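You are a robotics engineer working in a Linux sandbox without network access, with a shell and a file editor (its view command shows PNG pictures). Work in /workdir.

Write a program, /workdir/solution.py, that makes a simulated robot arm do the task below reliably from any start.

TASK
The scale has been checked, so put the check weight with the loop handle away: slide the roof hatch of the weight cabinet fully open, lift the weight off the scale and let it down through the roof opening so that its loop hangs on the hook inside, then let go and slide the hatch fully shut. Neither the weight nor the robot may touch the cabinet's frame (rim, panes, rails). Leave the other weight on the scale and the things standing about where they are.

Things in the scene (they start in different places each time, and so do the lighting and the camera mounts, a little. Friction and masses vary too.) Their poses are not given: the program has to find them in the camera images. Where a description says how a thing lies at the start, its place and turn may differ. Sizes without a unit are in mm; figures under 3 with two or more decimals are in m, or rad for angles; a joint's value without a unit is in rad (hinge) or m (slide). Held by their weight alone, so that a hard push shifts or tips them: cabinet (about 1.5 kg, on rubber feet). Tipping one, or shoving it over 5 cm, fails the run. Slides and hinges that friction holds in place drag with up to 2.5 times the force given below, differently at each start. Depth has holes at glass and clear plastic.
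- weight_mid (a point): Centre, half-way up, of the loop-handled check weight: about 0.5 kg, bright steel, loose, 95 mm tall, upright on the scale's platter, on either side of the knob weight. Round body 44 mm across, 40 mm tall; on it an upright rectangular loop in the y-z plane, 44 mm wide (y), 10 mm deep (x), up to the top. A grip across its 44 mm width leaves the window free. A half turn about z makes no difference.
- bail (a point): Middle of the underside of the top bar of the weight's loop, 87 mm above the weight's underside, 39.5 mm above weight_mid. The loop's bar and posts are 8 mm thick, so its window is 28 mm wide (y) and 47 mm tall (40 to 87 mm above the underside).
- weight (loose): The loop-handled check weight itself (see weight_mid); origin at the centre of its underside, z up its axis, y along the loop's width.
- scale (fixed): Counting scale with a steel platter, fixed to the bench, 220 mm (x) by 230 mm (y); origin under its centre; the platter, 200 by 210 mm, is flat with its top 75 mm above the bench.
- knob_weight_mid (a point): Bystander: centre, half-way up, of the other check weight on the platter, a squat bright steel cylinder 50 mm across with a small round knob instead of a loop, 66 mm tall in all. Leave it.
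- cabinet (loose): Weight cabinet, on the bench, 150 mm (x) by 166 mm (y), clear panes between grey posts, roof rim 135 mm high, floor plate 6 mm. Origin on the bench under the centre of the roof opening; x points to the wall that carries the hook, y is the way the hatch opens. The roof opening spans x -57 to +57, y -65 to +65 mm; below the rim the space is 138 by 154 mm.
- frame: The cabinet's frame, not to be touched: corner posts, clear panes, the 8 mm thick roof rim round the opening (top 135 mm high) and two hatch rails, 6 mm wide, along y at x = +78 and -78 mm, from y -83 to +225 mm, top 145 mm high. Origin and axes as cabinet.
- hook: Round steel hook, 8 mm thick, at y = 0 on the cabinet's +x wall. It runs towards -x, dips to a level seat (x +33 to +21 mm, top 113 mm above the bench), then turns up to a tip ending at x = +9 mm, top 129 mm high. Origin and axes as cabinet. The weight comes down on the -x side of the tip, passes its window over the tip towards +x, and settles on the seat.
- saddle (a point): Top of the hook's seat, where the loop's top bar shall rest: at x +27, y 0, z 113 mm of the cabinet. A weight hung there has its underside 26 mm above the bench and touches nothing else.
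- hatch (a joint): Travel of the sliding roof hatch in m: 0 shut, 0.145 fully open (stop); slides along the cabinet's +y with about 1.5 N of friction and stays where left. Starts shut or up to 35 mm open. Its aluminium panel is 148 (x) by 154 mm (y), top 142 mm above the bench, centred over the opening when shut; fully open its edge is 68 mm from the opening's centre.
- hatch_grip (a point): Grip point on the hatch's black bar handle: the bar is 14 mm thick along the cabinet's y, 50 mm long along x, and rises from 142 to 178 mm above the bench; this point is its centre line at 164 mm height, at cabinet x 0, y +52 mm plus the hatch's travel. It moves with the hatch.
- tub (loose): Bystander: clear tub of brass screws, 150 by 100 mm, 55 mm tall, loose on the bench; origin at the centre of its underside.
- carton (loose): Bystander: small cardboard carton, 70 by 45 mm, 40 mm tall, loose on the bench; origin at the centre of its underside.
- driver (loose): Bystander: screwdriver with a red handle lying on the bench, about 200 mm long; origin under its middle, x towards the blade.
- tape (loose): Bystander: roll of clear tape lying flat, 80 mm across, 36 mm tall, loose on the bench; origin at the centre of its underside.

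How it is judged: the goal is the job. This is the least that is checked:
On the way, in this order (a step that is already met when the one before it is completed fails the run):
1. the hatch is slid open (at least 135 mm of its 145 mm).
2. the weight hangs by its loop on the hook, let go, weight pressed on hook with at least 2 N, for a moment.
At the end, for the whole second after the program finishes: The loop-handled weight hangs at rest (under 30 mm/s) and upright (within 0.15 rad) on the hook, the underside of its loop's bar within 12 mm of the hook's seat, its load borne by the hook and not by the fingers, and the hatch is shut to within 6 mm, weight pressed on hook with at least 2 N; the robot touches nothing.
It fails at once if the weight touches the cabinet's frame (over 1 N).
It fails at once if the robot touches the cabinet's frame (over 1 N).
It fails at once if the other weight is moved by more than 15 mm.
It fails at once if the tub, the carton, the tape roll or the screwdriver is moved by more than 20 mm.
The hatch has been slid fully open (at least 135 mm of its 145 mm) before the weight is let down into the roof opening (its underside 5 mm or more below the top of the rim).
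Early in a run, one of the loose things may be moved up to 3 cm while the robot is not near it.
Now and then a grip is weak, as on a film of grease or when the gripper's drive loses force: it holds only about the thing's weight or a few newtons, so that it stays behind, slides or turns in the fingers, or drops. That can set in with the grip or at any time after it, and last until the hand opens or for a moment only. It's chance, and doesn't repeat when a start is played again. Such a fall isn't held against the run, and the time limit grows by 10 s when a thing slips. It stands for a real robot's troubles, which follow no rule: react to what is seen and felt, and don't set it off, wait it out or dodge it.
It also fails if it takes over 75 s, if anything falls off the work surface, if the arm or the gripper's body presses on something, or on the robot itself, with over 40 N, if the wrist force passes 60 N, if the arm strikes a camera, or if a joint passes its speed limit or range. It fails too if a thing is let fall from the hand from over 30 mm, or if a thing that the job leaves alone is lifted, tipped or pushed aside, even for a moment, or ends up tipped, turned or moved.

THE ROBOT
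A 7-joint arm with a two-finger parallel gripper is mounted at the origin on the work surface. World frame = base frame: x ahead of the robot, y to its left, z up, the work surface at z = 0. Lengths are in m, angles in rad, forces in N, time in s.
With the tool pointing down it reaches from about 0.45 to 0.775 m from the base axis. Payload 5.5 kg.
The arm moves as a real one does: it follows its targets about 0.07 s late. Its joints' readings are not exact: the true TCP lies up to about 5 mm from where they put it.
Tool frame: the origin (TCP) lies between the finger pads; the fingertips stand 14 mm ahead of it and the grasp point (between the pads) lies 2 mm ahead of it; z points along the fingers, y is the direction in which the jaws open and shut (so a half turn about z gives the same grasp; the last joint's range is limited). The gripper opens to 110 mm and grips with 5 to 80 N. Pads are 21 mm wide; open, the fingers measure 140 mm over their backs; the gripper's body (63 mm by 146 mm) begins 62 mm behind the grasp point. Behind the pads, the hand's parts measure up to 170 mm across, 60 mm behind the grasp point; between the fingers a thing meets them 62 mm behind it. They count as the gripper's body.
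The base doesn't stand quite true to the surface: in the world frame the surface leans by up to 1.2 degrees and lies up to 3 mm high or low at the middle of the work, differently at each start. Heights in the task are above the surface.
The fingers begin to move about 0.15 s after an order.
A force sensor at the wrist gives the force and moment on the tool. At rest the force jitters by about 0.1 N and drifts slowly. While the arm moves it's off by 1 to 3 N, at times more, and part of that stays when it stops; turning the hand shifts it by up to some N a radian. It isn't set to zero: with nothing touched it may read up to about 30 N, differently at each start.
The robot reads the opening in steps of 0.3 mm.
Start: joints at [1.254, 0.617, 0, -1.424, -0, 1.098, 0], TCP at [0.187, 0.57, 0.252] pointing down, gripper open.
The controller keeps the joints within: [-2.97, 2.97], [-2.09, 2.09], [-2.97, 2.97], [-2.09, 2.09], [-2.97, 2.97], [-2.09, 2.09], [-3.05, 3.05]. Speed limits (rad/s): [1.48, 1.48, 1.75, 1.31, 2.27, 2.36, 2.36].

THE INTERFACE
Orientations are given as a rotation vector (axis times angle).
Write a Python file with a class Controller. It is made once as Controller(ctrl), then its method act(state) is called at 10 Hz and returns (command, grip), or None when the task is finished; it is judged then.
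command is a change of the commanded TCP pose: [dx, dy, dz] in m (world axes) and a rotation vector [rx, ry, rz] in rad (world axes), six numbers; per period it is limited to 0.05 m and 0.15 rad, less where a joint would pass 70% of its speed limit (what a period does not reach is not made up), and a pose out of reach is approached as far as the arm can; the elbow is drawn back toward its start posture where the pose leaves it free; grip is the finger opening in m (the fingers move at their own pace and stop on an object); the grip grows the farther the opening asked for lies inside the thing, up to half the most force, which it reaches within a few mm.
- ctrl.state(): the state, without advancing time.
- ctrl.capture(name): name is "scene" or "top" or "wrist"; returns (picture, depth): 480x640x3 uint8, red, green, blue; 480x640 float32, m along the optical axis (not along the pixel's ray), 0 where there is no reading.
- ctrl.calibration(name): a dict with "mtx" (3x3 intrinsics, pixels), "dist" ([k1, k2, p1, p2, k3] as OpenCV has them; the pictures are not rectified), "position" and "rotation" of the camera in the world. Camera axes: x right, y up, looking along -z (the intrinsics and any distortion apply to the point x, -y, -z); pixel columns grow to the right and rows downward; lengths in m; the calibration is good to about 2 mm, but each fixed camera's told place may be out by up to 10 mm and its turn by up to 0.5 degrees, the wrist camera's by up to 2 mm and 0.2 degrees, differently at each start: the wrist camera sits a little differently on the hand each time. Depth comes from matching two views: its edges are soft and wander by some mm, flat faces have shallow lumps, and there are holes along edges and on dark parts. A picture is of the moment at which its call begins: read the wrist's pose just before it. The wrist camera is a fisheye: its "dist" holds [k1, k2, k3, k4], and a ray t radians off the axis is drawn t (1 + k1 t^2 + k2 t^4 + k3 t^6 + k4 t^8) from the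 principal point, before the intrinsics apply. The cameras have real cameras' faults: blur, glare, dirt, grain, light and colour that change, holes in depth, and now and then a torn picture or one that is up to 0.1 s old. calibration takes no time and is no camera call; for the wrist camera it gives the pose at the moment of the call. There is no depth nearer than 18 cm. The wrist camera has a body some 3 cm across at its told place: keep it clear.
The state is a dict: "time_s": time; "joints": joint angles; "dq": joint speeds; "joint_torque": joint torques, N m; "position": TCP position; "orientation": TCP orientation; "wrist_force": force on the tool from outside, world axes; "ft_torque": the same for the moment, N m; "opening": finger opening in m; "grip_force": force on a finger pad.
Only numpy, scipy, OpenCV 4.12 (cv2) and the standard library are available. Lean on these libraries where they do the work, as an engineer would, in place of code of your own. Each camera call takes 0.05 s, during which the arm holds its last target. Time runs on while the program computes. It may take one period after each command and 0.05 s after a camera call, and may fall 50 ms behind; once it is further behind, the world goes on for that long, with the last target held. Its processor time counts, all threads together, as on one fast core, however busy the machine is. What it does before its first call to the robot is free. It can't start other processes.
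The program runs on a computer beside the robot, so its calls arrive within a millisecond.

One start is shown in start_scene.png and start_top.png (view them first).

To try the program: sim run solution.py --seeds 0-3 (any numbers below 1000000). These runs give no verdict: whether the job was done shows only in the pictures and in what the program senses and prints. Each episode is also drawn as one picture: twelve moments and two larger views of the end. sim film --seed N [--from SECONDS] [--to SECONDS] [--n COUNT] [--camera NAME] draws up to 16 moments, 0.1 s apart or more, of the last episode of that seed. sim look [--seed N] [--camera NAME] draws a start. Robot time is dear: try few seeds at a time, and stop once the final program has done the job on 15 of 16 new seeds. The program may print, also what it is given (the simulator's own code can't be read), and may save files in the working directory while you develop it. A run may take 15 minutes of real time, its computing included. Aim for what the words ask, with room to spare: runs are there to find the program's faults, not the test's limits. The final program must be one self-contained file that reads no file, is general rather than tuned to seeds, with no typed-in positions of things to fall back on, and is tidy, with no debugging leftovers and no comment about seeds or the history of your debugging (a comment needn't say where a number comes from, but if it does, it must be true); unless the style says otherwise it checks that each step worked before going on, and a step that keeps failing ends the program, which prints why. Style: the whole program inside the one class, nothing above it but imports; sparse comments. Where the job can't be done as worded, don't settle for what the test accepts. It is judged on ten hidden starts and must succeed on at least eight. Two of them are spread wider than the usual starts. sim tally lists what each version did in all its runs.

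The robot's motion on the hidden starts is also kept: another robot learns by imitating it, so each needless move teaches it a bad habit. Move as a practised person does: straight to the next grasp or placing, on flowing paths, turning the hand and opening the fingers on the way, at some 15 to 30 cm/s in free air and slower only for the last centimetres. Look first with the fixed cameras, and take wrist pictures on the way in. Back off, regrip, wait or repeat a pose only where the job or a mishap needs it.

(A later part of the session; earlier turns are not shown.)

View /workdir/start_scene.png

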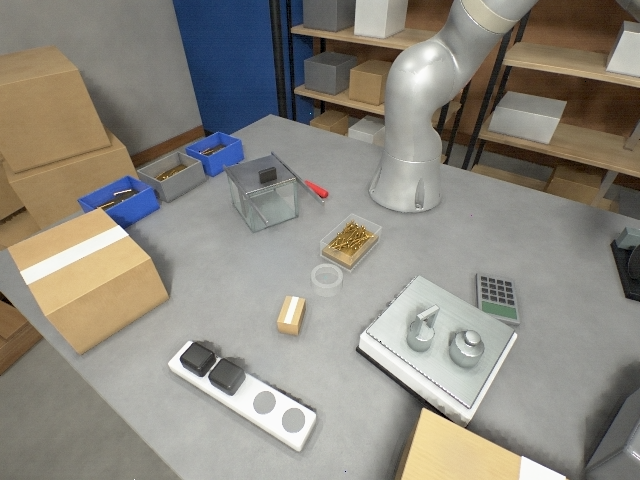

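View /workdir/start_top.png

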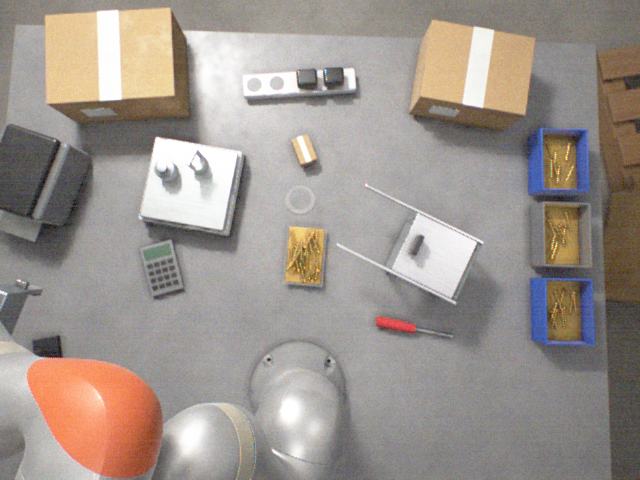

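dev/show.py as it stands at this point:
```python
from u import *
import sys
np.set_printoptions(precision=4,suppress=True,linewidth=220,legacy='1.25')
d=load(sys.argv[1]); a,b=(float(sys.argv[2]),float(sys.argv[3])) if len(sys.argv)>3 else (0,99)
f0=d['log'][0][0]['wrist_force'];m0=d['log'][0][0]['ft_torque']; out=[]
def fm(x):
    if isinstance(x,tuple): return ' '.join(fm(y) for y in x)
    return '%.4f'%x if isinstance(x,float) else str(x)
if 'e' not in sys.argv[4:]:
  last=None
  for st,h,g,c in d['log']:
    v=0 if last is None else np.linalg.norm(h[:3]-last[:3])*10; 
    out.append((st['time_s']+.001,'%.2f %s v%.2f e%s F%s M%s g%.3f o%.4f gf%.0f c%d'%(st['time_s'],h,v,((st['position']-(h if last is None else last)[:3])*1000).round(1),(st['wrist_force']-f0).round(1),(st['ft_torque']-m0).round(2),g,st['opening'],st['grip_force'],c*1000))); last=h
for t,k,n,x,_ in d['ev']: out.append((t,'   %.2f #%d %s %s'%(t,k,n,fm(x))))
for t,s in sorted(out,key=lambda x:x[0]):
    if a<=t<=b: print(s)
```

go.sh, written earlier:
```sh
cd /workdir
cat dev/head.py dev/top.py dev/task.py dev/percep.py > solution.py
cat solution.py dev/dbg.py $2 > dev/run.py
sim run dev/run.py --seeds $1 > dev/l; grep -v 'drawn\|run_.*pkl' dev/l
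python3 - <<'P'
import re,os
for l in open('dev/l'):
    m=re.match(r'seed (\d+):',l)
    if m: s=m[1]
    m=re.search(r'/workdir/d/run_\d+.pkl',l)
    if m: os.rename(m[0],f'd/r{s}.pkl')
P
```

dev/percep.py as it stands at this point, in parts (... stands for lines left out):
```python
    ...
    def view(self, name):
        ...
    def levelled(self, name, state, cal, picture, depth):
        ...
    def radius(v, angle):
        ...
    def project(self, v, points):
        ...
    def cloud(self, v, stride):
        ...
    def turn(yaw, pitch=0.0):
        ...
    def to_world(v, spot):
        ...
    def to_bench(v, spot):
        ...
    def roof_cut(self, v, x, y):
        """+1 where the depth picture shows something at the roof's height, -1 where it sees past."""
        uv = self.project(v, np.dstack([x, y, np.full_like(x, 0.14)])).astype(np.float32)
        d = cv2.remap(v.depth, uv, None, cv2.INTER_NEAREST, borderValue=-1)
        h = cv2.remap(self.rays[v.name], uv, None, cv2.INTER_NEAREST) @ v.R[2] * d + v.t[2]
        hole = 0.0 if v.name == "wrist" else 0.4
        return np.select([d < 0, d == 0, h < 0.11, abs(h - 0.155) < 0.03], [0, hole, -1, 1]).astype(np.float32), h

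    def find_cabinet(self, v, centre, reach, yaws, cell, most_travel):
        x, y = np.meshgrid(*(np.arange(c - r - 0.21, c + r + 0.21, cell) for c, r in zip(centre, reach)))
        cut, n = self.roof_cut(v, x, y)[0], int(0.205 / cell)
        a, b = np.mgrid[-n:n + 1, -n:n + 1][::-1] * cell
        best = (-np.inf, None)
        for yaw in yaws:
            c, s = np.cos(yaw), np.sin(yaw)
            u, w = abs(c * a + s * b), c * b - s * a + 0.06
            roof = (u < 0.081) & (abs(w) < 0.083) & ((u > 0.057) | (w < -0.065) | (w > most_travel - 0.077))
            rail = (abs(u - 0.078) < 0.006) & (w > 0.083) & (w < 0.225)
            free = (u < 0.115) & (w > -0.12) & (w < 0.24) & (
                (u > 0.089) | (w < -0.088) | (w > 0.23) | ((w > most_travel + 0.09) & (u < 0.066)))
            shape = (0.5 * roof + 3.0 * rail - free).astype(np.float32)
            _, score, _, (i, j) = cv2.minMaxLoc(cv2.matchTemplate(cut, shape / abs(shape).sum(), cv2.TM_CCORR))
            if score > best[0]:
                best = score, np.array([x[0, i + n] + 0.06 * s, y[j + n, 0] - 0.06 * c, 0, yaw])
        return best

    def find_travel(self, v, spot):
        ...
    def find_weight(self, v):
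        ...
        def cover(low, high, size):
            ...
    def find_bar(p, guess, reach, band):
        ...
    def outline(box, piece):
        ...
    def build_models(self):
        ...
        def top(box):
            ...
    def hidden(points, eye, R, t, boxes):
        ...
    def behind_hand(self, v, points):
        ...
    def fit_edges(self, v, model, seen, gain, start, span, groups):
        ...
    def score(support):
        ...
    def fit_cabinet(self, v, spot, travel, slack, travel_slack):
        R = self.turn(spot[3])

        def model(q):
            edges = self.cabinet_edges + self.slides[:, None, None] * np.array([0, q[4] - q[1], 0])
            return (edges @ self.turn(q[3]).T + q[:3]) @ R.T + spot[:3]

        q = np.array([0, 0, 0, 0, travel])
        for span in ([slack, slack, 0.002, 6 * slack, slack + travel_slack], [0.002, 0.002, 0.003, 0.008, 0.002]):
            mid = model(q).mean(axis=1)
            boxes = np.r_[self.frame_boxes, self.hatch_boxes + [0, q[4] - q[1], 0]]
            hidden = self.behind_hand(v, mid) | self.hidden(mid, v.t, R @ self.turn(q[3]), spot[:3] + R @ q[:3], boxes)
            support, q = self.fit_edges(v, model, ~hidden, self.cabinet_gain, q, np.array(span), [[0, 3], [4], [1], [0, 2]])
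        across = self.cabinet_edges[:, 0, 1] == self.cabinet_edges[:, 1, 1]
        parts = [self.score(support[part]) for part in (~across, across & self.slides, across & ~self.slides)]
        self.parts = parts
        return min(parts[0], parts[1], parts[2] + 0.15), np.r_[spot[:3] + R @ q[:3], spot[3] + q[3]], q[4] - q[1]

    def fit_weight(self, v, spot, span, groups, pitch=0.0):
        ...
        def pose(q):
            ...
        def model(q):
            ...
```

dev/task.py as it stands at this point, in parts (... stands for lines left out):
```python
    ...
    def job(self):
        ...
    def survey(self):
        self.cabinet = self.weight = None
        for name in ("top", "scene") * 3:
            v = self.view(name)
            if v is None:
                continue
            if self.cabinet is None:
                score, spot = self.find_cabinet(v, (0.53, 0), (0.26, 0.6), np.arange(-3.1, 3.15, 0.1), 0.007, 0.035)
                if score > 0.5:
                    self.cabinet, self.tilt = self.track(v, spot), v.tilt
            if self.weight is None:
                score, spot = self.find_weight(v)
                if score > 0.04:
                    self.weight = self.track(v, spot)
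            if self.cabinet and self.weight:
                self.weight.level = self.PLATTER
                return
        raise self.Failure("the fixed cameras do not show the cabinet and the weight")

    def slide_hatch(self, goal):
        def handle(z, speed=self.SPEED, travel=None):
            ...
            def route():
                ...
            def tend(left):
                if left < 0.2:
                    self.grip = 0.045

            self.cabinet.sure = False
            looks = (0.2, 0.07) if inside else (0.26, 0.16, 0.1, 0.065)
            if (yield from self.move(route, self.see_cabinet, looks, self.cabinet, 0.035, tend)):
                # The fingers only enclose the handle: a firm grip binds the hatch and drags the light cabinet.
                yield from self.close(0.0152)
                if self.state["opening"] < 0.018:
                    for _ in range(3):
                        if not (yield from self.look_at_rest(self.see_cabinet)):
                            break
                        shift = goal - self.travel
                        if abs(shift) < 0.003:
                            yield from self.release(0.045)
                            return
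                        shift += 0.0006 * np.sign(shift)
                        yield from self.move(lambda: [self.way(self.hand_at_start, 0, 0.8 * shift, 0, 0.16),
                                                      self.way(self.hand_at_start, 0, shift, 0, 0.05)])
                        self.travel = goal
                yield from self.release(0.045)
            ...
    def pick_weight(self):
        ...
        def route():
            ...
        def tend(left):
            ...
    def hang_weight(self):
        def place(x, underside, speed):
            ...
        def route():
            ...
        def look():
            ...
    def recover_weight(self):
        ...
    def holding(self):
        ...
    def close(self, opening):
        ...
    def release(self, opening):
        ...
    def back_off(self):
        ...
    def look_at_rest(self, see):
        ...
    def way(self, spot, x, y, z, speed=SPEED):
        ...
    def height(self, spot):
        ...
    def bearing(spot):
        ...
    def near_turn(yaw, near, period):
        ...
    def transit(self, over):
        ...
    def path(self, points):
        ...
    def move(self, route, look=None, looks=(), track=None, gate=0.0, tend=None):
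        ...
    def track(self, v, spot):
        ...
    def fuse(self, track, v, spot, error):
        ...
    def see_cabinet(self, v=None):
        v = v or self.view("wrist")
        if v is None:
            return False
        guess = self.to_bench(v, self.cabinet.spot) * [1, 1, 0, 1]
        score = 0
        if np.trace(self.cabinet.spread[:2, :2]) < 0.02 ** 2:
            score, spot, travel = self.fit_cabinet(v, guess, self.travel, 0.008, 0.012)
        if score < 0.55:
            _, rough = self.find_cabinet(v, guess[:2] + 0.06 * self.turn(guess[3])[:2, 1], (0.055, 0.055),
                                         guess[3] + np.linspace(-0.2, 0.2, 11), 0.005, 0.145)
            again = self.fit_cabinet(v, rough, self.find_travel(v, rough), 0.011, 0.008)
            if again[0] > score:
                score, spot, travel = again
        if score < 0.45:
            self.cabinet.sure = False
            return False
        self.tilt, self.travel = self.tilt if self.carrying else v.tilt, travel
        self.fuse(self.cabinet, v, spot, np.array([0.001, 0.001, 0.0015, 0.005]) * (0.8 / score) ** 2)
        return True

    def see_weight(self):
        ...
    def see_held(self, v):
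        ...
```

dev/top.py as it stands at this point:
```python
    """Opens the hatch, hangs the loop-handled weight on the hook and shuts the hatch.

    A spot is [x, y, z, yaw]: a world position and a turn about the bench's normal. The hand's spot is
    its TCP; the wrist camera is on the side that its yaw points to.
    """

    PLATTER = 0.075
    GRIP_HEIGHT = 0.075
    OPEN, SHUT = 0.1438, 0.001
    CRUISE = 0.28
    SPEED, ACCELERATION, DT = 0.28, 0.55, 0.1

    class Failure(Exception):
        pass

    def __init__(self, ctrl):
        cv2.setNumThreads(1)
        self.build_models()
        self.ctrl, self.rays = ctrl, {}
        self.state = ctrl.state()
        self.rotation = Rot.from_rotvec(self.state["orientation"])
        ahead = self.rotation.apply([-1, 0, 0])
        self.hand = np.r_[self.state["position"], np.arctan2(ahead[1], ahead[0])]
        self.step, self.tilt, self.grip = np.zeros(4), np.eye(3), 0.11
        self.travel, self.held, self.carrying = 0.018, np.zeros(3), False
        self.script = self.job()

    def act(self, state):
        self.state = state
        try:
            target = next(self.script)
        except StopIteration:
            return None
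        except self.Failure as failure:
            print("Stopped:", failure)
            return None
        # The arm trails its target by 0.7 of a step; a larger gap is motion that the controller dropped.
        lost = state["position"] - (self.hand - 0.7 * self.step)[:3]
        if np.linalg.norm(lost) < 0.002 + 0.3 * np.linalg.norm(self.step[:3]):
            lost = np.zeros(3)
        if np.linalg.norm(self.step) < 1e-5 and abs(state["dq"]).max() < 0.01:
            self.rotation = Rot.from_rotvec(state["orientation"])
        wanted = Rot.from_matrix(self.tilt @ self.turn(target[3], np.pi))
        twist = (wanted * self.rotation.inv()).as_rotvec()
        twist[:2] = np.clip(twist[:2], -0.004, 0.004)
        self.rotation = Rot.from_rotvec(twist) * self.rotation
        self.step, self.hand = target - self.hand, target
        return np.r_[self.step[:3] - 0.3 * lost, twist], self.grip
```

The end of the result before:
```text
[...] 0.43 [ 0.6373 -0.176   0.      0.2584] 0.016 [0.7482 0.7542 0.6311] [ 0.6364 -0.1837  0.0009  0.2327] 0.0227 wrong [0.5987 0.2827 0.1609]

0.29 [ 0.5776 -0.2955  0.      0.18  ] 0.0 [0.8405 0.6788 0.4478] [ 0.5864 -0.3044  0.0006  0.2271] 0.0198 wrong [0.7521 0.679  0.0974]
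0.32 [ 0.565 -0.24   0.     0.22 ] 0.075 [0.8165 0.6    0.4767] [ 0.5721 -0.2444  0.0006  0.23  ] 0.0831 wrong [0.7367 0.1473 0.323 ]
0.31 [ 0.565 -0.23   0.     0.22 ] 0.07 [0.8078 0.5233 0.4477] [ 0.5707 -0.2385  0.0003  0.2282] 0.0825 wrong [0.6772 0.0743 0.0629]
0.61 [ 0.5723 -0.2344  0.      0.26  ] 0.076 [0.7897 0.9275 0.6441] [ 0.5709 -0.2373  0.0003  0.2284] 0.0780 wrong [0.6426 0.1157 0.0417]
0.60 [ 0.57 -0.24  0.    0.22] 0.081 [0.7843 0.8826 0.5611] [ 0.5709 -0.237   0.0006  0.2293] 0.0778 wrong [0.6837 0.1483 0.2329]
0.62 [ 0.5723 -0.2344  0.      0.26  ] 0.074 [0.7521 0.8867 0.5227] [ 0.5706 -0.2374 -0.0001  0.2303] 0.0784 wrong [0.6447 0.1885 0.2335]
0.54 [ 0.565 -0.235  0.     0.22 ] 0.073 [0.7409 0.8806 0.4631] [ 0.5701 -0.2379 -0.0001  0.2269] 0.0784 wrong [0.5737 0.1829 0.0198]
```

```bash
cd /workdir; python3 - <<'E'
s=open('dev/percep.py').read()
s=s.replace("cell, most_travel):","cell):").replace("most_travel","self.most_travel").replace("        self.parts = parts\n","")
open('dev/percep.py','w').write(s)
s=open('dev/task.py').read()
s=s.replace(", 0.007, 0.035)",", 0.007)").replace(", 0.005, 0.145)",", 0.005)").replace("if score < 0.55:","if score < 0.5:").replace("if score < 0.45:","if score < 0.4:")
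s=s.replace("""                        self.travel = goal
""","""                        self.travel, self.most_travel = goal, 0.145
""")
open('dev/task.py','w').write(s)
s=open('dev/top.py').read()
s=s.replace("        self.travel, self.held, self.carrying = 0.018, np.zeros(3), False","        self.travel, self.most_travel = 0.018, 0.035\n        self.held, self.carrying = np.zeros(3), False")
open('dev/top.py','w').write(s)
E
bash dev/go.sh 0; python3 dev/show.py 0 4.4 40
```

```text
seed 0: ran (23.5 s)
  peaks (forces smoothed over 0.04 s; joint_speed as a share of its limit): {'wrist_N': 10.09, 'joint_speed': 0.52}
  printed:
1 run
4.45 [ 0.5705 -0.2379  0.1696  0.2287] v0.06 e[-0.1 -0.   5.3] F[ 0.8 -0.1 -0.8] M[ 0.03 -0.18 -0.07] g0.045 o0.0450 gf0 c0
4.55 [ 0.5705 -0.2379  0.1675  0.2287] v0.02 e[-0.1 -0.   4.3] F[ 0.8  0.2 -0.5] M[ 0.03 -0.18 -0.06] g0.045 o0.0450 gf0 c0
4.65 [ 0.5705 -0.2379  0.1675  0.2286] v0.00 e[-0.1  0.   1.4] F[ 0.3 -0.3 -0.9] M[ 0.03 -0.16 -0.07] g0.045 o0.0450 gf0 c0
4.75 [ 0.5705 -0.2379  0.1675  0.2286] v0.00 e[-0.1  0.  -0. ] F[ 0.3 -0.5 -0.1] M[ 0.03 -0.17 -0.06] g0.015 o0.0450 gf0 c0
4.85 [ 0.5705 -0.2379  0.1675  0.2286] v0.00 e[-0.  0. -0.] F[ 0.3 -0.5 -0.1] M[ 0.04 -0.18 -0.07] g0.015 o0.0450 gf0 c0
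4.95 [ 0.5705 -0.2379  0.1675  0.2286] v0.00 e[-0. -0. -0.] F[ 0.3 -0.2 -0.1] M[ 0.03 -0.17 -0.06] g0.015 o0.0359 gf0 c0
5.05 [ 0.5705 -0.2379  0.1675  0.2286] v0.00 e[ 0. -0. -0.] F[ 0.1 -0.3  0. ] M[ 0.04 -0.16 -0.06] g0.015 o0.0179 gf0 c0
   5.15 #5 fit_cabinet 0.6318 [ 0.5865 -0.3043  0.0009  0.2274] 0.0185
   5.15 #5 fuse [ 0.5865 -0.3043  0.0006  0.2274] [ 0.5867 -0.3034  0.0004  0.228 ] True
5.15 [ 0.5698 -0.2349  0.1676  0.2286] v0.03 e[ 0. -0. -0.] F[ 0.1 -0.3 -0.1] M[ 0.03 -0.17 -0.06] g0.015 o0.0156 gf0 c73
5.30 [ 0.5679 -0.2266  0.1677  0.2286] v0.09 e[ 0.5 -2.1 -0. ] F[ 2.  -3.2 -2. ] M[-0.45 -0.43 -0.08] g0.015 o0.0153 gf1 c0
5.40 [ 0.5647 -0.2131  0.1679  0.2286] v0.14 e[ 1.3 -5.7 -0.1] F[ 1.6 -3.4 -3.7] M[-0.51 -0.44 -0.08] g0.015 o0.0153 gf1 c0
5.50 [ 0.5612 -0.1978  0.1682  0.2286] v0.16 e[ 2.1 -9.2 -0.2] F[ 0.8 -4.6 -3.1] M[-0.59 -0.33 -0.09] g0.015 o0.0153 gf2 c1
5.60 [ 0.5577 -0.1831  0.1684  0.2286] v0.15 e[  2.3 -10.3  -0.2] F[ 0.1 -3.6 -2.4] M[-0.57 -0.16 -0.09] g0.015 o0.0153 gf2 c0
5.70 [ 0.5545 -0.169   0.1686  0.2286] v0.14 e[  2.3 -10.   -0.2] F[ 0.1 -3.8 -2.3] M[-0.56 -0.1  -0.09] g0.015 o0.0153 gf1 c0
5.80 [ 0.5514 -0.1558  0.1689  0.2286] v0.14 e[ 2.2 -9.5 -0.2] F[ 0.3 -3.4 -2.5] M[-0.55 -0.09 -0.08] g0.015 o0.0153 gf1 c1
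5.90 [ 0.5486 -0.1438  0.1691  0.2286] v0.12 e[ 2.  -8.9 -0.2] F[-0.1 -4.5 -1.9] M[-0.55 -0.09 -0.09] g0.015 o0.0153 gf1 c0
6.00 [ 0.5462 -0.1333  0.1692  0.2286] v0.11 e[ 1.8 -8.1 -0.2] F[ 0.9 -2.6 -2.1] M[-0.52 -0.1  -0.09] g0.015 o0.0153 gf1 c0
6.10 [ 0.5441 -0.1246  0.1694  0.2286] v0.09 e[ 1.6 -7.1 -0.2] F[ 0.3 -2.4 -2.3] M[-0.51 -0.09 -0.09] g0.015 o0.0153 gf1 c0
6.20 [ 0.5425 -0.1178  0.1695  0.2286] v0.07 e[ 1.3 -6.  -0.1] F[ 0.2 -3.2 -2.1] M[-0.5  -0.11 -0.08] g0.015 o0.0153 gf1 c0
6.30 [ 0.542  -0.1153  0.1695  0.2286] v0.03 e[ 1.  -4.7 -0.1] F[-0.4 -3.2 -2.2] M[-0.47 -0.1  -0.09] g0.015 o0.0153 gf1 c0
6.40 [ 0.542  -0.1153  0.1695  0.2286] v0.00 e[ 0.4 -1.8 -0.1] F[ 0.1 -2.5 -2.1] M[-0.42 -0.11 -0.09] g0.015 o0.0153 gf1 c0
   6.50 #6 fit_cabinet 0.6094 [ 0.5857 -0.3043  0.0001  0.2283] 0.1441
   6.50 #6 fuse [ 0.5857 -0.3043 -0.0011  0.2283] [ 0.5862 -0.3038 -0.0003  0.2281] True
6.50 [ 0.542  -0.1153  0.1695  0.2286] v0.00 e[-0.  -0.2 -0. ] F[ 0.1 -2.3 -1.6] M[-0.41 -0.14 -0.09] g0.045 o0.0153 gf1 c74
6.65 [ 0.542  -0.1153  0.1695  0.2286] v0.00 e[-0.1 -0.1 -0. ] F[-0.1 -2.4 -1.2] M[-0.35 -0.09 -0.09] g0.045 o0.0153 gf1 c0
6.75 [ 0.542  -0.1154  0.1726  0.2286] v0.03 e[-0. -0. -0.] F[ 0.5 -0.2  0.2] M[ 0.04 -0.17 -0.06] g0.045 o0.0244 gf0 c0
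6.85 [ 0.5419 -0.1155  0.1811  0.2286] v0.09 e[-0.1  0.1 -2. ] F[ 0.7 -0.3 -0.4] M[ 0.04 -0.17 -0.07] g0.070 o0.0424 gf0 c0
6.95 [ 0.5419 -0.1158  0.1951  0.2286] v0.14 e[-0.1  0.1 -5.6] F[-0.  -0.4 -0.5] M[ 0.03 -0.15 -0.06] g0.070 o0.0447 gf0 c0
7.05 [ 0.5419 -0.1161  0.2134  0.2286] v0.18 e[-0.1  0.2 -9.3] F[ 0.3 -0.8 -0.5] M[ 0.04 -0.17 -0.06] g0.070 o0.0541 gf0 c0
7.15 [ 0.5419 -0.1164  0.2327  0.2286] v0.19 e[ -0.    0.2 -12.1] F[0.8 0.  0.1] M[ 0.02 -0.18 -0.06] g0.070 o0.0681 gf0 c0
7.25 [ 0.5418 -0.1168  0.2531  0.2286] v0.20 e[  0.1   0.2 -12.8] F[ 0.2 -0.3 -1.3] M[ 0.02 -0.19 -0.06] g0.070 o0.0698 gf0 c2
7.35 [ 0.5417 -0.1161  0.2694  0.2284] v0.16 e[  0.1   0.2 -13.5] F[ 1.2 -0.4  0.3] M[ 0.04 -0.19 -0.06] g0.070 o0.0701 gf0 c0
7.45 [ 0.5414 -0.11    0.2808  0.2269] v0.13 e[  0.2  -0.5 -10.9] F[0.4 0.  0.3] M[ 0.01 -0.19 -0.06] g0.070 o0.0701 gf0 c0
7.55 [ 0.5406 -0.0972  0.2887  0.2237] v0.15 e[ 0.4 -4.  -7.6] F[ 0.9 -0.9  0.4] M[-0.01 -0.18 -0.06] g0.070 o0.0701 gf0 c0
7.65 [ 0.5395 -0.077   0.2926  0.2187] v0.21 e[ 0.6 -8.5 -5.3] F[ 0.1 -1.9  0.2] M[-0.04 -0.19 -0.06] g0.070 o0.0701 gf0 c0
7.75 [ 0.538  -0.0511  0.2933  0.2123] v0.26 e[  0.9 -13.3  -2.6] F[-0.1 -1.4  0.7] M[-0.03 -0.18 -0.06] g0.070 o0.0701 gf0 c1
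7.85 [ 0.5364 -0.0231  0.2938  0.2055] v0.28 e[  1.2 -17.2  -0.5] F[ 1.3 -1.2  0.7] M[-0.02 -0.2  -0.06] g0.070 o0.0701 gf0 c1
7.95 [0.5348 0.0048 0.2943 0.1986] v0.28 e[  1.3 -18.5  -0.3] F[ 0.  -0.4  0.5] M[ 0.01 -0.18 -0.06] g0.070 o0.0701 gf0 c1
8.05 [0.5333 0.0328 0.2947 0.1918] v0.28 e[  1.3 -18.5  -0.3] F[ 0.3  0.2 -0.9] M[ 0.03 -0.19 -0.07] g0.070 o0.0701 gf0 c2
8.15 [0.5317 0.0607 0.2952 0.1849] v0.28 e[  1.3 -18.5  -0.3] F[-0.4 -1.2 -0.3] M[ 0.03 -0.19 -0.06] g0.070 o0.0701 gf0 c2
8.25 [0.5301 0.0887 0.2957 0.1781] v0.28 e[  1.2 -18.5  -0.3] F[ 0.7 -1.2 -0.1] M[ 0.03 -0.18 -0.07] g0.070 o0.0701 gf0 c1
8.35 [0.5285 0.1166 0.2962 0.1712] v0.28 e[  1.3 -18.5  -0.3] F[-0.2 -1.7  0.4] M[ 0.04 -0.19 -0.07] g0.070 o0.0701 gf0 c0
8.45 [0.5269 0.1446 0.2967 0.1643] v0.28 e[  1.3 -18.5  -0.3] F[-0.4 -0.6  0.4] M[ 0.04 -0.2  -0.07] g0.070 o0.0701 gf0 c3
   8.55 #7 fit_weight 0.3595 [0.5109 0.2773 0.075  0.0136] 0.0000
   8.55 #7 fuse [0.5129 0.2707 0.0823 0.0099] [0.513  0.27   0.0824 0.02  ] False
8.55 [0.5225 0.1734 0.2914 0.1138] v0.30 e[  1.3 -18.5  -0.3] F[ 0.7 -0.9 -0.4] M[ 0.05 -0.19 -0.07] g0.070 o0.0701 gf0 c96
8.70 [0.5191 0.2018 0.2891 0.0788] v0.29 e[  3.2 -18.4   3.4] F[ 1.3 -5.2  1.1] M[-0.21 -0.24 -0.07] g0.070 o0.0701 gf0 c3
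8.80 [0.5164 0.2274 0.2877 0.0539] v0.26 e[  2.5 -19.    1.7] F[ 1.1 -0.2 -1.1] M[ 0.04 -0.19 -0.08] g0.070 o0.0701 gf0 c0
   8.90 #8 fit_weight 0.3233 [0.5102 0.2708 0.075  0.0326] 0.0000
   8.90 #8 fuse [ 0.5122  0.2725  0.0817 -0.0126] [0.5127 0.2697 0.082  0.0025] True
8.90 [0.5145 0.2467 0.2826 0.0291] v0.20 e[  1.9 -17.    0.9] F[ 0.4 -1.1 -0.7] M[ 0.05 -0.19 -0.08] g0.070 o0.0701 gf0 c83
9.05 [0.5133 0.259  0.2734 0.0146] v0.15 e[  1.5 -12.2   3.3] F[ 0.2 -3.8  0.7] M[-0.14 -0.22 -0.08] g0.070 o0.0701 gf0 c2
9.15 [0.5127 0.2655 0.26   0.0071] v0.15 e[ 0.9 -8.2  6. ] F[0.8 0.7 0.9] M[ 0.11 -0.21 -0.09] g0.070 o0.0701 gf0 c0
   9.25 #9 fit_weight 0.5045 [0.5106 0.2735 0.075  0.0018] 0.0000
   9.25 #9 fuse [0.5107 0.272  0.0813 0.0018] [0.511  0.2717 0.082  0.0018] True
9.25 [0.5117 0.2679 0.2412 0.0041] v0.19 e[ 0.5 -4.3  8.8] F[0.5 0.2 0.9] M[ 0.08 -0.19 -0.08] g0.070 o0.0701 gf0 c79
9.40 [0.5112 0.2687 0.2235 0.003 ] v0.18 e[ 0.8 -1.3 11.9] F[ 0.1 -0.9  3. ] M[ 0.01 -0.24 -0.08] g0.070 o0.0701 gf0 c1
   9.50 #10 fit_weight 0.5466 [ 0.5103  0.2729  0.075  -0.0047] 0.0000
   9.50 #10 fuse [ 0.5105  0.2715  0.0812 -0.0047] [ 0.5107  0.2716  0.082  -0.0016] True
9.50 [0.5109 0.2692 0.2086 0.0007] v0.15 e[ 0.4 -0.5 11.8] F[-0.1 -0.1 -0.2] M[ 0.06 -0.21 -0.09] g0.070 o0.0701 gf0 c51
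9.65 [ 0.5107  0.2695  0.1961 -0.0005] v0.13 e[ 0.3 -0.2  9.4] F[ 1.2 -1.4  2.2] M[ 0.02 -0.22 -0.08] g0.070 o0.0701 gf0 c0
9.75 [ 0.5106  0.2697  0.1855 -0.0011] v0.11 e[ 0.2 -0.2  8.4] F[ 0.2 -1.1 -0.3] M[ 0.02 -0.21 -0.09] g0.070 o0.0701 gf0 c2
9.85 [ 0.5106  0.2699  0.1765 -0.0013] v0.09 e[ 0.  -0.2  7. ] F[ 0.5 -0.4  0.3] M[ 0.02 -0.21 -0.08] g0.070 o0.0701 gf0 c0
9.95 [ 0.5106  0.27    0.1687 -0.0015] v0.08 e[ 0.  -0.1  6. ] F[ 0.2 -0.4 -0.4] M[ 0.01 -0.2  -0.09] g0.070 o0.0701 gf0 c0
10.05 [ 0.5106  0.2702  0.1622 -0.0016] v0.07 e[-0.  -0.1  5.1] F[ 0.2  0.3 -0.4] M[ 0.04 -0.2  -0.08] g0.070 o0.0701 gf0 c0
10.15 [ 0.5106  0.2702  0.1593 -0.0016] v0.03 e[-0.  -0.1  4.3] F[ 0.8  0.1 -0.5] M[ 0.03 -0.22 -0.09] g0.070 o0.0701 gf0 c2
10.25 [ 0.5106  0.2702  0.159  -0.0016] v0.00 e[-0.1 -0.1  1.9] F[-0.1 -0.5 -0.5] M[ 0.02 -0.21 -0.08] g0.070 o0.0701 gf0 c0
10.35 [ 0.5106  0.2702  0.159  -0.0016] v0.00 e[-0.1 -0.1  0.2] F[ 0.5 -0.9 -0.4] M[ 0.01 -0.21 -0.08] g0.034 o0.0701 gf0 c0
10.45 [ 0.5106  0.2702  0.159  -0.0016] v0.00 e[-0. -0. -0.] F[ 0.5 -0.5 -0.1] M[ 0.03 -0.22 -0.09] g0.034 o0.0701 gf0 c0
10.55 [ 0.5106  0.2702  0.159  -0.0016] v0.00 e[ 0. -0. -0.] F[ 0.6 -0.4  0.1] M[ 0.02 -0.21 -0.1 ] g0.034 o0.0610 gf0 c0
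10.65 [ 0.5106  0.2702  0.162  -0.0016] v0.03 e[-0. -0. -0.] F[ 0.3 -1.   0.1] M[ 0.03 -0.21 -0.08] g0.034 o0.0437 gf40 c1
10.75 [ 0.5106  0.27    0.1705 -0.0016] v0.09 e[-0.2 -0.1 -2.1] F[-0.  -0.7 -5.7] M[ 0.01 -0.18 -0.09] g0.034 o0.0437 gf40 c0
10.85 [ 0.5105  0.2698  0.1845 -0.0016] v0.14 e[-0.2 -0.  -5.8] F[-0.  -0.7 -6.7] M[ 0.03 -0.18 -0.09] g0.034 o0.0437 gf40 c3
10.95 [ 0.5105  0.2694  0.2028 -0.0016] v0.18 e[-0.2 -0.  -9.5] F[ 1.2 -0.9 -6.7] M[ 0.03 -0.2  -0.08] g0.034 o0.0437 gf40 c2
11.05 [ 0.5105  0.2691  0.2218 -0.0016] v0.19 e[ -0.2   0.1 -12.3] F[ 1.5 -0.2 -6.1] M[ 0.03 -0.2  -0.09] g0.034 o0.0437 gf40 c2
11.15 [ 0.5104  0.2688  0.2419 -0.0016] v0.20 e[ -0.1   0.2 -12.8] F[-0.1 -0.3 -6.2] M[ 0.03 -0.21 -0.09] g0.034 o0.0437 gf40 c0
11.25 [ 0.5104  0.2684  0.2605 -0.0016] v0.19 e[ -0.    0.2 -13.5] F[ 0.5 -0.1 -5.4] M[ 0.03 -0.2  -0.09] g0.034 o0.0437 gf40 c1
11.35 [ 0.5106  0.2656  0.2739 -0.0006] v0.14 e[  0.    0.2 -12.6] F[-0.1 -0.4 -5. ] M[ 0.04 -0.21 -0.09] g0.034 o0.0437 gf40 c0
11.45 [0.5114 0.2561 0.2842 0.0031] v0.14 e[-0.1  1.9 -9.1] F[ 0.5 -0.3 -5.4] M[ 0.08 -0.22 -0.08] g0.034 o0.0437 gf40 c0
11.55 [0.5129 0.2389 0.2914 0.0098] v0.19 e[-0.6  6.2 -7. ] F[ 0.2  1.  -5.1] M[ 0.16 -0.19 -0.08] g0.034 o0.0437 gf40 c1
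11.65 [0.515  0.2148 0.2949 0.0193] v0.24 e[-1.1 11.4 -5.1] F[ 0.7  0.9 -4.1] M[ 0.17 -0.19 -0.09] g0.034 o0.0437 gf40 c1
11.75 [0.5174 0.187  0.2952 0.0302] v0.28 e[-1.3 15.9 -2.6] F[ 0.7 -0.2 -4.4] M[ 0.15 -0.2  -0.09] g0.034 o0.0437 gf40 c0
11.85 [0.5199 0.1592 0.2947 0.0412] v0.28 e[-1.5 18.4 -0.4] F[ 0.1 -0.4 -4.1] M[ 0.09 -0.21 -0.07] g0.034 o0.0437 gf40 c0
11.95 [0.5223 0.1313 0.2942 0.0522] v0.28 e[-1.5 18.4  0.2] F[ 2.2 -1.1 -5.7] M[ 0.02 -0.23 -0.08] g0.034 o0.0437 gf40 c0
12.05 [0.5248 0.1034 0.2937 0.0632] v0.28 e[-1.5 18.4  0.1] F[ 0.5  0.  -6.3] M[ 0.04 -0.22 -0.08] g0.034 o0.0437 gf40 c0
12.15 [0.5272 0.0755 0.2932 0.0742] v0.28 e[-1.5 18.4  0.1] F[ 1.8 -0.6 -5.7] M[ 0.04 -0.23 -0.07] g0.034 o0.0437 gf40 c0
12.25 [0.5296 0.0477 0.2928 0.0852] v0.28 e[-1.5 18.4  0.1] F[ 0.5  0.9 -5.4] M[ 0.05 -0.2  -0.07] g0.034 o0.0437 gf40 c1
12.35 [0.5321 0.0198 0.2923 0.0962] v0.28 e[-1.5 18.4  0.2] F[ 1.1  0.4 -5.8] M[ 0.05 -0.2  -0.08] g0.034 o0.0437 gf40 c0
12.45 [ 0.5345 -0.0081  0.2918  0.1072] v0.28 e[-1.6 18.4  0.1] F[-0.9 -0.1 -4.5] M[ 0.04 -0.2  -0.08] g0.034 o0.0437 gf40 c1
12.55 [ 0.537  -0.036   0.2913  0.1182] v0.28 e[-1.5 18.5  0.1] F[ 0.4  0.8 -4.5] M[ 0.04 -0.21 -0.07] g0.034 o0.0437 gf40 c3
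12.65 [ 0.5394 -0.0638  0.2908  0.1292] v0.28 e[-1.5 18.5  0.1] F[ 0.8  0.1 -5. ] M[ 0.04 -0.21 -0.07] g0.034 o0.0437 gf40 c1
12.75 [ 0.5419 -0.0917  0.2903  0.1402] v0.28 e[-1.5 18.5  0.1] F[-0.6 -0.6 -4.4] M[ 0.05 -0.21 -0.08] g0.034 o0.0437 gf40 c1
12.85 [ 0.5443 -0.1196  0.2899  0.1512] v0.28 e[-1.5 18.5  0.1] F[-0.2 -0.1 -5.1] M[ 0.03 -0.2  -0.07] g0.034 o0.0437 gf40 c0
12.95 [ 0.5467 -0.1475  0.2894  0.1622] v0.28 e[-1.5 18.5  0.1] F[ 0.5 -1.  -4.6] M[ 0.03 -0.2  -0.07] g0.034 o0.0437 gf40 c1
13.05 [ 0.5492 -0.1753  0.2889  0.1732] v0.28 e[-1.5 18.5  0.1] F[ 0.8 -0.7 -5. ] M[ 0.04 -0.21 -0.07] g0.034 o0.0437 gf40 c1
13.15 [ 0.5516 -0.2032  0.2884  0.1842] v0.28 e[-1.5 18.5  0.1] F[ 1.5 -0.5 -5.5] M[ 0.04 -0.21 -0.07] g0.034 o0.0437 gf40 c1
13.25 [ 0.5541 -0.2311  0.2879  0.1952] v0.28 e[-1.5 18.5  0.1] F[ 0.6  0.1 -5.6] M[ 0.05 -0.19 -0.07] g0.034 o0.0437 gf40 c2
   13.35 #11 fit_weight 0.5789 [ 0.5531 -0.2075  0.2085  0.1879] -0.0125
   13.35 #11 see_held 0.5789 [-0.0001 -0.     -0.0016] -0.0125 [0. 0. 0.]
   13.35 #11 fit_cabinet 0.1966 [ 0.5863 -0.3014  0.0015  0.2257] 0.1394
   13.35 #11 find_cabinet 0.5876 [ 0.5812 -0.2989  0.      0.2281]
   13.35 #11 fit_cabinet 0.2038 [ 0.5866 -0.3035  0.0014  0.2265] 0.1418
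13.35 [ 0.5565 -0.2589  0.287   0.2062] v0.28 e[-1.5 18.5  0.1] F[ 1.6 -0.3 -5. ] M[ 0.04 -0.21 -0.07] g0.034 o0.0437 gf40 c194
13.50 [ 0.5587 -0.2832  0.2834  0.2158] v0.25 e[-1.4 17.9  0.4] F[ 0.4  5.2 -5.3] M[ 0.51 -0.23 -0.07] g0.034 o0.0437 gf40 c3
13.60 [ 0.5602 -0.3011  0.2768  0.2229] v0.19 e[-1.3 16.4  2.2] F[ 0.3 -0.7 -5.6] M[-0.05 -0.19 -0.06] g0.034 o0.0437 gf40 c2
   13.70 #12 fit_weight 0.4648 [ 0.5599 -0.2844  0.2029  0.2177] 0.0060
   13.70 #12 see_held 0.4648 [-0.     -0.     -0.0009] 0.0060 [0. 0. 0.]
   13.70 #12 fit_cabinet 0.4054 [ 0.5868 -0.3023  0.0024  0.2267] 0.1435
   13.70 #12 find_cabinet 0.6066 [ 0.5862 -0.3039  0.      0.2281]
   13.70 #12 fit_cabinet 0.4093 [ 0.5868 -0.3023  0.0024  0.2265] 0.1436
   13.70 #12 fuse [ 0.5868 -0.3023  0.0024  0.2265] [ 0.5865 -0.3038  0.0005  0.2277] True
13.70 [ 0.5613 -0.3111  0.268   0.2267] v0.13 e[-1.1 11.8  4.1] F[ 0.4 -1.7 -5. ] M[-0.1  -0.18 -0.05] g0.034 o0.0437 gf40 c194
13.85 [ 0.5616 -0.3139  0.2565  0.2278] v0.12 e[-0.7  6.2  5.4] F[ 0.2  1.4 -3.2] M[ 0.19 -0.21 -0.07] g0.034 o0.0437 gf40 c1
   13.95 #13 fit_weight 0.5378 [ 0.5621 -0.3074  0.1859  0.2266] 0.0021
   13.95 #13 see_held 0.5378 [-0.    -0.    -0.001] 0.0021 [0. 0. 0.]
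   13.95 #13 fit_cabinet 0.5538 [ 0.5868 -0.302   0.0024  0.2256] 0.1426
   13.95 #13 fuse [ 0.5868 -0.3021  0.0025  0.2256] [ 0.5867 -0.3028  0.0009  0.2264] True
13.95 [ 0.5618 -0.3131  0.2403  0.2271] v0.16 e[-0.3  1.9  7.4] F[-0.8 -1.7 -4.3] M[-0.1  -0.16 -0.07] g0.034 o0.0437 gf40 c110
14.10 [ 0.5619 -0.3126  0.2243  0.2268] v0.16 e[-0.1 -0.7 10.1] F[ 0.5 -0.4 -1.2] M[-0.02 -0.24 -0.05] g0.034 o0.0437 gf40 c1
14.20 [ 0.562  -0.3122  0.2099  0.2266] v0.14 e[-0.1 -0.4 10.5] F[ 0.3  0.  -5.4] M[ 0.05 -0.17 -0.06] g0.034 o0.0437 gf40 c1
14.30 [ 0.562  -0.3119  0.1964  0.2265] v0.13 e[-0.1 -0.2  9.3] F[ 0.4  0.1 -5.4] M[ 0.03 -0.17 -0.07] g0.034 o0.0437 gf40 c3
14.40 [ 0.5621 -0.3117  0.1835  0.2265] v0.13 e[-0.1 -0.1  8.6] F[ 0.9 -1.3 -5.5] M[ 0.02 -0.18 -0.06] g0.034 o0.0437 gf40 c2
14.50 [ 0.5621 -0.3114  0.171   0.2265] v0.13 e[-0.1 -0.1  8.3] F[ 0.5  0.4 -4.8] M[ 0.05 -0.17 -0.07] g0.034 o0.0437 gf40 c2
14.60 [ 0.5621 -0.3112  0.159   0.2264] v0.12 e[-0.1 -0.1  8. ] F[ 0.5 -0.  -5.3] M[ 0.01 -0.18 -0.07] g0.034 o0.0437 gf40 c2
14.70 [ 0.5621 -0.311   0.1478  0.2264] v0.11 e[-0.1 -0.1  7.7] F[ 0.4 -0.3 -5.7] M[ 0.04 -0.17 -0.07] g0.034 o0.0437 gf40 c0
14.80 [ 0.5629 -0.3107  0.1381  0.2264] v0.10 e[-0.1 -0.1  7.2] F[ 0.3 -0.5 -5. ] M[ 0.03 -0.19 -0.06] g0.034 o0.0437 gf40 c0
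14.90 [ 0.5677 -0.3095  0.1339  0.2264] v0.07 e[-0.7 -0.1  6.2] F[-0.2 -0.7 -5.8] M[ 0.02 -0.17 -0.07] g0.034 o0.0437 gf40 c2
15.00 [ 0.5755 -0.3077  0.1338  0.2264] v0.08 e[-3.4 -0.7  2.6] F[-1.  -0.7 -6.7] M[ 0.02 -0.08 -0.07] g0.034 o0.0437 gf40 c0
15.10 [ 0.5833 -0.3059  0.1336  0.2264] v0.08 e[-5.4 -1.1 -0.1] F[-0.5  0.2 -5.6] M[ 0.02 -0.12 -0.06] g0.034 o0.0437 gf40 c0
15.20 [ 0.5911 -0.3041  0.1333  0.2264] v0.08 e[-5.3 -1.1 -0.2] F[ 0.5 -0.7 -5.2] M[ 0.02 -0.19 -0.06] g0.034 o0.0437 gf40 c2
15.30 [ 0.5988 -0.3023  0.133   0.2264] v0.08 e[-5.3 -1.1 -0.1] F[ 0.2 -0.6 -5.6] M[ 0.02 -0.18 -0.06] g0.034 o0.0437 gf40 c0
15.40 [ 0.6061 -0.3006  0.1326  0.2264] v0.08 e[-5.2 -1.1 -0. ] F[ 0.3 -0.5 -5.2] M[ 0.03 -0.18 -0.06] g0.034 o0.0437 gf40 c0
15.50 [ 0.6116 -0.2993  0.13    0.2264] v0.06 e[-5.  -1.1  0. ] F[ 0.4 -0.6 -5. ] M[ 0.03 -0.17 -0.07] g0.034 o0.0437 gf40 c0
15.60 [ 0.6128 -0.2989  0.1242  0.2264] v0.06 e[-3.8 -0.8  1.4] F[ 1.1 -0.7 -4.7] M[ 0.04 -0.23 -0.06] g0.034 o0.0437 gf40 c0
15.70 [ 0.6128 -0.2988  0.1184  0.2264] v0.06 e[-0.9 -0.2  3.6] F[ 1.4  0.2 -4.4] M[ 0.07 -0.27 -0.05] g0.034 o0.0437 gf40 c1
15.80 [ 0.6128 -0.2987  0.1135  0.2264] v0.05 e[-0.1  0.   3.6] F[ 0.5  0.1 -5.6] M[ 0.04 -0.19 -0.07] g0.034 o0.0437 gf40 c2
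15.90 [ 0.6129 -0.2987  0.1095  0.2264] v0.04 e[-0.2  0.   3. ] F[ 0.5 -0.  -5.6] M[ 0.05 -0.17 -0.07] g0.034 o0.0437 gf40 c1
16.00 [ 0.6129 -0.2986  0.107   0.2264] v0.02 e[-0.2  0.   2.4] F[ 0.3 -0.1 -5.1] M[ 0.04 -0.17 -0.07] g0.034 o0.0437 gf40 c1
16.10 [ 0.6129 -0.2986  0.107   0.2264] v0.00 e[-0.2  0.1  1.3] F[ 0.7 -0.1 -5.5] M[ 0.04 -0.17 -0.06] g0.034 o0.0437 gf40 c0
16.20 [ 0.6129 -0.2986  0.1063  0.2264] v0.01 e[-0.2  0.1 -0.3] F[ 0.4 -0.4 -6. ] M[ 0.03 -0.17 -0.06] g0.034 o0.0437 gf40 c1
16.30 [ 0.6129 -0.2986  0.1056  0.2264] v0.01 e[-0.2  0.1  0.2] F[ 0.5 -0.5 -5.3] M[ 0.03 -0.17 -0.07] g0.034 o0.0437 gf40 c1
16.40 [ 0.6129 -0.2986  0.1049  0.2264] v0.01 e[-0.2  0.1  0.2] F[-0.1 -0.5 -5.3] M[ 0.03 -0.16 -0.07] g0.034 o0.0437 gf40 c0
16.50 [ 0.6129 -0.2986  0.1042  0.2264] v0.01 e[-0.2  0.1  0.2] F[ 0.5 -0.1 -5.5] M[ 0.04 -0.18 -0.06] g0.034 o0.0437 gf40 c0
16.60 [ 0.6129 -0.2986  0.1035  0.2264] v0.01 e[-0.2  0.1  0.2] F[ 0.4 -0.3 -5.2] M[ 0.05 -0.19 -0.06] g0.034 o0.0437 gf40 c1
16.70 [ 0.6129 -0.2986  0.1035  0.2264] v0.00 e[-0.1  0.   0.3] F[-0.9  0.5  1.4] M[ 0.15  0.01 -0.06] g0.064 o0.0437 gf40 c0
16.80 [ 0.6129 -0.2986  0.1035  0.2264] v0.00 e[-0.   0.   0.2] F[-1.8  0.9  5.7] M[ 0.23  0.2  -0.06] g0.064 o0.0437 gf40 c0
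16.90 [ 0.6129 -0.2986  0.1066  0.2264] v0.03 e[ 0.  -0.   0.1] F[ 0.6 -0.1 -0.3] M[ 0.03 -0.18 -0.07] g0.064 o0.0528 gf0 c0
17.00 [ 0.6128 -0.2988  0.1151  0.2264] v0.09 e[-0.1  0.1 -2. ] F[ 0.4 -0.5 -0.6] M[ 0.03 -0.18 -0.07] g0.064 o0.0626 gf0 c2
17.10 [ 0.6128 -0.299   0.1291  0.2264] v0.14 e[-0.1  0.2 -5.6] F[ 0.8 -0.1 -0.7] M[ 0.04 -0.19 -0.06] g0.064 o0.0639 gf0 c2
17.20 [ 0.6128 -0.2993  0.1457  0.2264] v0.17 e[-0.1  0.2 -9.3] F[ 0.6 -0.8 -1.4] M[ 0.05 -0.19 -0.06] g0.064 o0.0639 gf0 c0
17.30 [ 0.6128 -0.2996  0.1631  0.2264] v0.17 e[ -0.    0.2 -11. ] F[-0.4 -0.1 -0.6] M[ 0.04 -0.18 -0.07] g0.064 o0.0639 gf0 c0
17.40 [ 0.6127 -0.2999  0.1816  0.2264] v0.18 e[  0.    0.2 -11.6] F[-0.2 -0.4 -0.6] M[ 0.03 -0.17 -0.07] g0.064 o0.0639 gf0 c0
17.50 [ 0.6127 -0.3002  0.1962  0.2264] v0.15 e[  0.1   0.2 -12.2] F[ 0.4 -0.1 -0.7] M[ 0.03 -0.18 -0.07] g0.064 o0.0639 gf0 c0
17.60 [ 0.6113 -0.2967  0.2066  0.2264] v0.11 e[ 0.2  0.1 -9.7] F[ 0.3  0.  -0.7] M[ 0.03 -0.18 -0.06] g0.064 o0.0639 gf0 c2
17.70 [ 0.607  -0.2857  0.2157  0.2264] v0.15 e[ 1.  -2.3 -6.9] F[-0.2 -0.7  0.5] M[ 0.01 -0.2  -0.07] g0.064 o0.0639 gf0 c0
17.80 [ 0.6001 -0.2677  0.2225  0.2264] v0.20 e[ 2.7 -7.2 -6. ] F[ 1.1 -1.6  0.6] M[-0.04 -0.21 -0.06] g0.064 o0.0639 gf0 c1
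17.90 [ 0.591  -0.244   0.2271  0.2264] v0.26 e[  4.6 -11.9  -4.5] F[ 1.1 -0.7 -0.1] M[-0.02 -0.21 -0.06] g0.064 o0.0639 gf0 c1
   18.00 #14 fit_cabinet 0.3948 [ 0.5866 -0.3021  0.004   0.2258] 0.1437
   18.00 #14 find_cabinet 0.4747 [ 0.5817 -0.3028  0.      0.2264]
   18.00 #14 fit_cabinet 0.3524 [ 0.5869 -0.3021  0.0045  0.2281] 0.1416
18.00 [ 0.5811 -0.218   0.2296  0.2264] v0.28 e[  6.2 -15.7  -3. ] F[ 0.2 -0.5 -0.1] M[-0.01 -0.2  -0.08] g0.045 o0.0639 gf0 c125
18.15 [ 0.5712 -0.1919  0.2306  0.2264] v0.28 e[  6.4 -16.6  -1.5] F[ 0.6 -4.1 -0.9] M[-0.18 -0.24 -0.06] g0.045 o0.0639 gf0 c0
18.25 [ 0.5614 -0.1663  0.2305  0.2264] v0.27 e[  6.8 -17.3  -0.7] F[-0.3 -1.3 -0.6] M[ 0.03 -0.2  -0.07] g0.045 o0.0551 gf0 c1
18.35 [ 0.5532 -0.1448  0.2288  0.2264] v0.23 e[  6.7 -16.9   0.1] F[ 0.9 -0.2  0.8] M[ 0.05 -0.18 -0.06] g0.045 o0.0463 gf0 c0
18.45 [ 0.5472 -0.1289  0.2254  0.2264] v0.17 e[  5.7 -14.2   1.1] F[-0.2  0.4  0.3] M[ 0.09 -0.17 -0.06] g0.045 o0.0453 gf0 c2
   18.55 #15 fit_cabinet 0.5206 [ 0.5859 -0.3023  0.0014  0.2253] 0.1439
   18.55 #15 fuse [ 0.5859 -0.3023  0.0002  0.2253] [ 0.5865 -0.3029  0.0006  0.2259] True
18.55 [ 0.5433 -0.1187  0.2197  0.2261] v0.12 e[  4.2 -10.5   2.3] F[-0.5  0.7  0.7] M[ 0.1  -0.16 -0.08] g0.045 o0.0450 gf0 c69
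18.70 [ 0.5424 -0.116   0.2124  0.226 ] v0.08 e[ 2.6 -6.4  3.7] F[ 1.2 -2.   0.4] M[-0.06 -0.21 -0.07] g0.045 o0.0450 gf0 c0
18.80 [ 0.5423 -0.1157  0.2002  0.2259] v0.12 e[ 0.8 -1.9  4.9] F[-0.   1.3  0.3] M[ 0.1  -0.14 -0.06] g0.045 o0.0450 gf0 c2
18.90 [ 0.5423 -0.1154  0.1876  0.2259] v0.13 e[ 0.2 -0.3  8. ] F[0.8 0.  0.5] M[ 0.05 -0.19 -0.05] g0.045 o0.0450 gf0 c1
19.00 [ 0.5423 -0.1152  0.1783  0.2259] v0.09 e[ 0.1 -0.2  8.3] F[-0.  -1.2 -0.2] M[ 0.03 -0.16 -0.07] g0.045 o0.0450 gf0 c1
19.10 [ 0.5423 -0.115   0.1716  0.2259] v0.07 e[ 0.  -0.1  6.3] F[ 0.4 -0.3 -0.2] M[ 0.04 -0.18 -0.05] g0.045 o0.0450 gf0 c0
19.20 [ 0.5423 -0.115   0.17    0.2259] v0.02 e[-0.1 -0.1  4.5] F[-0.1 -0.3  0.1] M[ 0.04 -0.17 -0.06] g0.045 o0.0450 gf0 c2
19.30 [ 0.5423 -0.115   0.17    0.2259] v0.00 e[-0.1 -0.   1.1] F[-0.2 -0.3 -0.9] M[ 0.04 -0.17 -0.07] g0.015 o0.0450 gf0 c0
19.40 [ 0.5423 -0.115   0.17    0.2259] v0.00 e[-0.1  0.  -0. ] F[-0.1 -0.7 -0.7] M[ 0.03 -0.17 -0.07] g0.015 o0.0450 gf0 c0
19.50 [ 0.5423 -0.115   0.17    0.2259] v0.00 e[-0.  0. -0.] F[ 0.1 -0.5 -0.3] M[ 0.03 -0.17 -0.07] g0.015 o0.0359 gf0 c1
19.60 [ 0.5423 -0.115   0.17    0.2259] v0.00 e[-0.  0. -0.] F[ 0.3 -0.4 -0.3] M[ 0.03 -0.17 -0.06] g0.015 o0.0179 gf0 c1
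   19.70 #16 fit_cabinet 0.6113 [ 0.5855 -0.3042  0.0002  0.2279] 0.1442
   19.70 #16 fuse [ 0.5855 -0.3042 -0.001   0.2279] [ 0.5859 -0.3037 -0.0004  0.2271] True
19.70 [ 0.543  -0.118   0.1699  0.2259] v0.03 e[-0.  -0.1 -0. ] F[ 0.8 -2.9 -1.6] M[-0.43 -0.27 -0.07] g0.015 o0.0156 gf1 c52
19.85 [ 0.5449 -0.1263  0.1698  0.2259] v0.09 e[-0.4  1.9  0. ] F[-0.   0.  -0.5] M[ 0.07 -0.17 -0.06] g0.015 o0.0153 gf0 c0
19.95 [ 0.548  -0.1399  0.1695  0.2259] v0.14 e[-1.2  5.7  0.1] F[-1.3  2.7  2.1] M[ 0.59  0.06 -0.07] g0.015 o0.0153 gf1 c0
20.05 [ 0.5516 -0.1552  0.1693  0.2259] v0.16 e[-2.   9.2  0.2] F[-1.3  3.   2.2] M[ 0.63  0.08 -0.06] g0.015 o0.0153 gf2 c0
20.15 [ 0.555  -0.1701  0.169   0.2259] v0.15 e[-2.2 10.4  0.3] F[0.1 2.1 3.3] M[ 0.61 -0.08 -0.08] g0.015 o0.0153 gf2 c2
20.25 [ 0.5583 -0.1846  0.1687  0.2259] v0.15 e[-2.1 10.2  0.3] F[0.4 2.7 2.4] M[ 0.62 -0.2  -0.07] g0.015 o0.0153 gf1 c0
20.35 [ 0.5615 -0.1984  0.1685  0.2259] v0.14 e[-2.   9.8  0.3] F[0.4 2.6 2.3] M[ 0.61 -0.25 -0.09] g0.015 o0.0153 gf1 c2
20.45 [ 0.5645 -0.2113  0.1683  0.2259] v0.13 e[-1.9  9.4  0.3] F[0.7 3.3 2.1] M[ 0.63 -0.3  -0.08] g0.015 o0.0153 gf1 c1
20.55 [ 0.5672 -0.2231  0.1681  0.2259] v0.12 e[-1.8  8.8  0.2] F[1.1 2.5 2. ] M[ 0.61 -0.32 -0.08] g0.015 o0.0153 gf1 c0
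20.65 [ 0.5696 -0.2337  0.1679  0.2259] v0.11 e[-1.6  8.1  0.2] F[1.6 2.3 1.8] M[ 0.6  -0.33 -0.07] g0.015 o0.0153 gf1 c0
20.75 [ 0.5717 -0.2427  0.1677  0.2259] v0.09 e[-1.5  7.2  0.2] F[0.5 2.5 1.8] M[ 0.59 -0.33 -0.08] g0.015 o0.0153 gf1 c1
20.85 [ 0.5733 -0.25    0.1676  0.2259] v0.08 e[-1.2  6.2  0.2] F[1.3 2.1 2.6] M[ 0.57 -0.32 -0.08] g0.015 o0.0153 gf1 c1
20.95 [ 0.5744 -0.2548  0.1675  0.2259] v0.05 e[-1.   5.   0.2] F[1.  2.2 2.1] M[ 0.57 -0.32 -0.07] g0.015 o0.0153 gf1 c0
21.05 [ 0.5745 -0.2551  0.1675  0.2259] v0.00 e[-0.6  3.4  0.1] F[1.  2.  1.7] M[ 0.53 -0.34 -0.09] g0.015 o0.0153 gf1 c2
21.15 [ 0.5745 -0.2551  0.1675  0.2259] v0.00 e[-0.   0.4  0. ] F[1.7 1.8 1.5] M[ 0.48 -0.38 -0.08] g0.015 o0.0153 gf1 c0
   21.25 #17 fit_cabinet 0.5113 [ 0.5863 -0.3053  0.0012  0.227 ] 0.0031
   21.25 #17 fuse [ 0.5863 -0.3053  0.001   0.227 ] [ 0.5861 -0.3044  0.0002  0.227 ] True
21.25 [ 0.5745 -0.2551  0.1675  0.2259] v0.00 e[0.1 0.2 0. ] F[1.  2.3 1.5] M[ 0.51 -0.28 -0.09] g0.045 o0.0153 gf1 c75
21.40 [ 0.5745 -0.2551  0.1675  0.2259] v0.00 e[0.1 0.2 0. ] F[1.5 2.3 1.4] M[ 0.47 -0.37 -0.08] g0.045 o0.0153 gf1 c0
21.50 [ 0.5745 -0.2552  0.1705  0.2259] v0.03 e[0.  0.1 0. ] F[ 0.2 -0.2 -0.1] M[ 0.04 -0.17 -0.06] g0.045 o0.0244 gf0 c2
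21.60 [ 0.5745 -0.2553  0.1791  0.2259] v0.09 e[-0.1  0.  -2. ] F[ 0.7 -0.2 -0.5] M[ 0.04 -0.19 -0.06] g0.045 o0.0424 gf0 c0
21.70 [ 0.5745 -0.2555  0.1931  0.2259] v0.14 e[-0.1  0.1 -5.6] F[-0.  -0.5 -1.1] M[ 0.05 -0.17 -0.07] g0.045 o0.0447 gf0 c1
21.80 [ 0.5744 -0.2558  0.2069  0.2259] v0.14 e[-0.1  0.2 -9.3] F[ 0.6 -0.  -0.8] M[ 0.04 -0.18 -0.06] g0.045 o0.0450 gf0 c1
21.90 [ 0.5744 -0.2559  0.2152  0.2259] v0.08 e[ 0.   0.1 -9.2] F[ 0.3 -0.3  0.3] M[ 0.04 -0.19 -0.07] g0.045 o0.0450 gf0 c1
22.00 [ 0.5744 -0.256   0.2175  0.2259] v0.02 e[ 0.1  0.  -5.5] F[ 0.2 -0.1  1.1] M[ 0.03 -0.19 -0.07] g0.045 o0.0450 gf0 c2
22.10 [ 0.5744 -0.256   0.2175  0.2259] v0.00 e[ 0.2 -0.1 -1.5] F[ 0.4 -0.6  1.2] M[ 0.03 -0.17 -0.06] g0.045 o0.0450 gf0 c0
```

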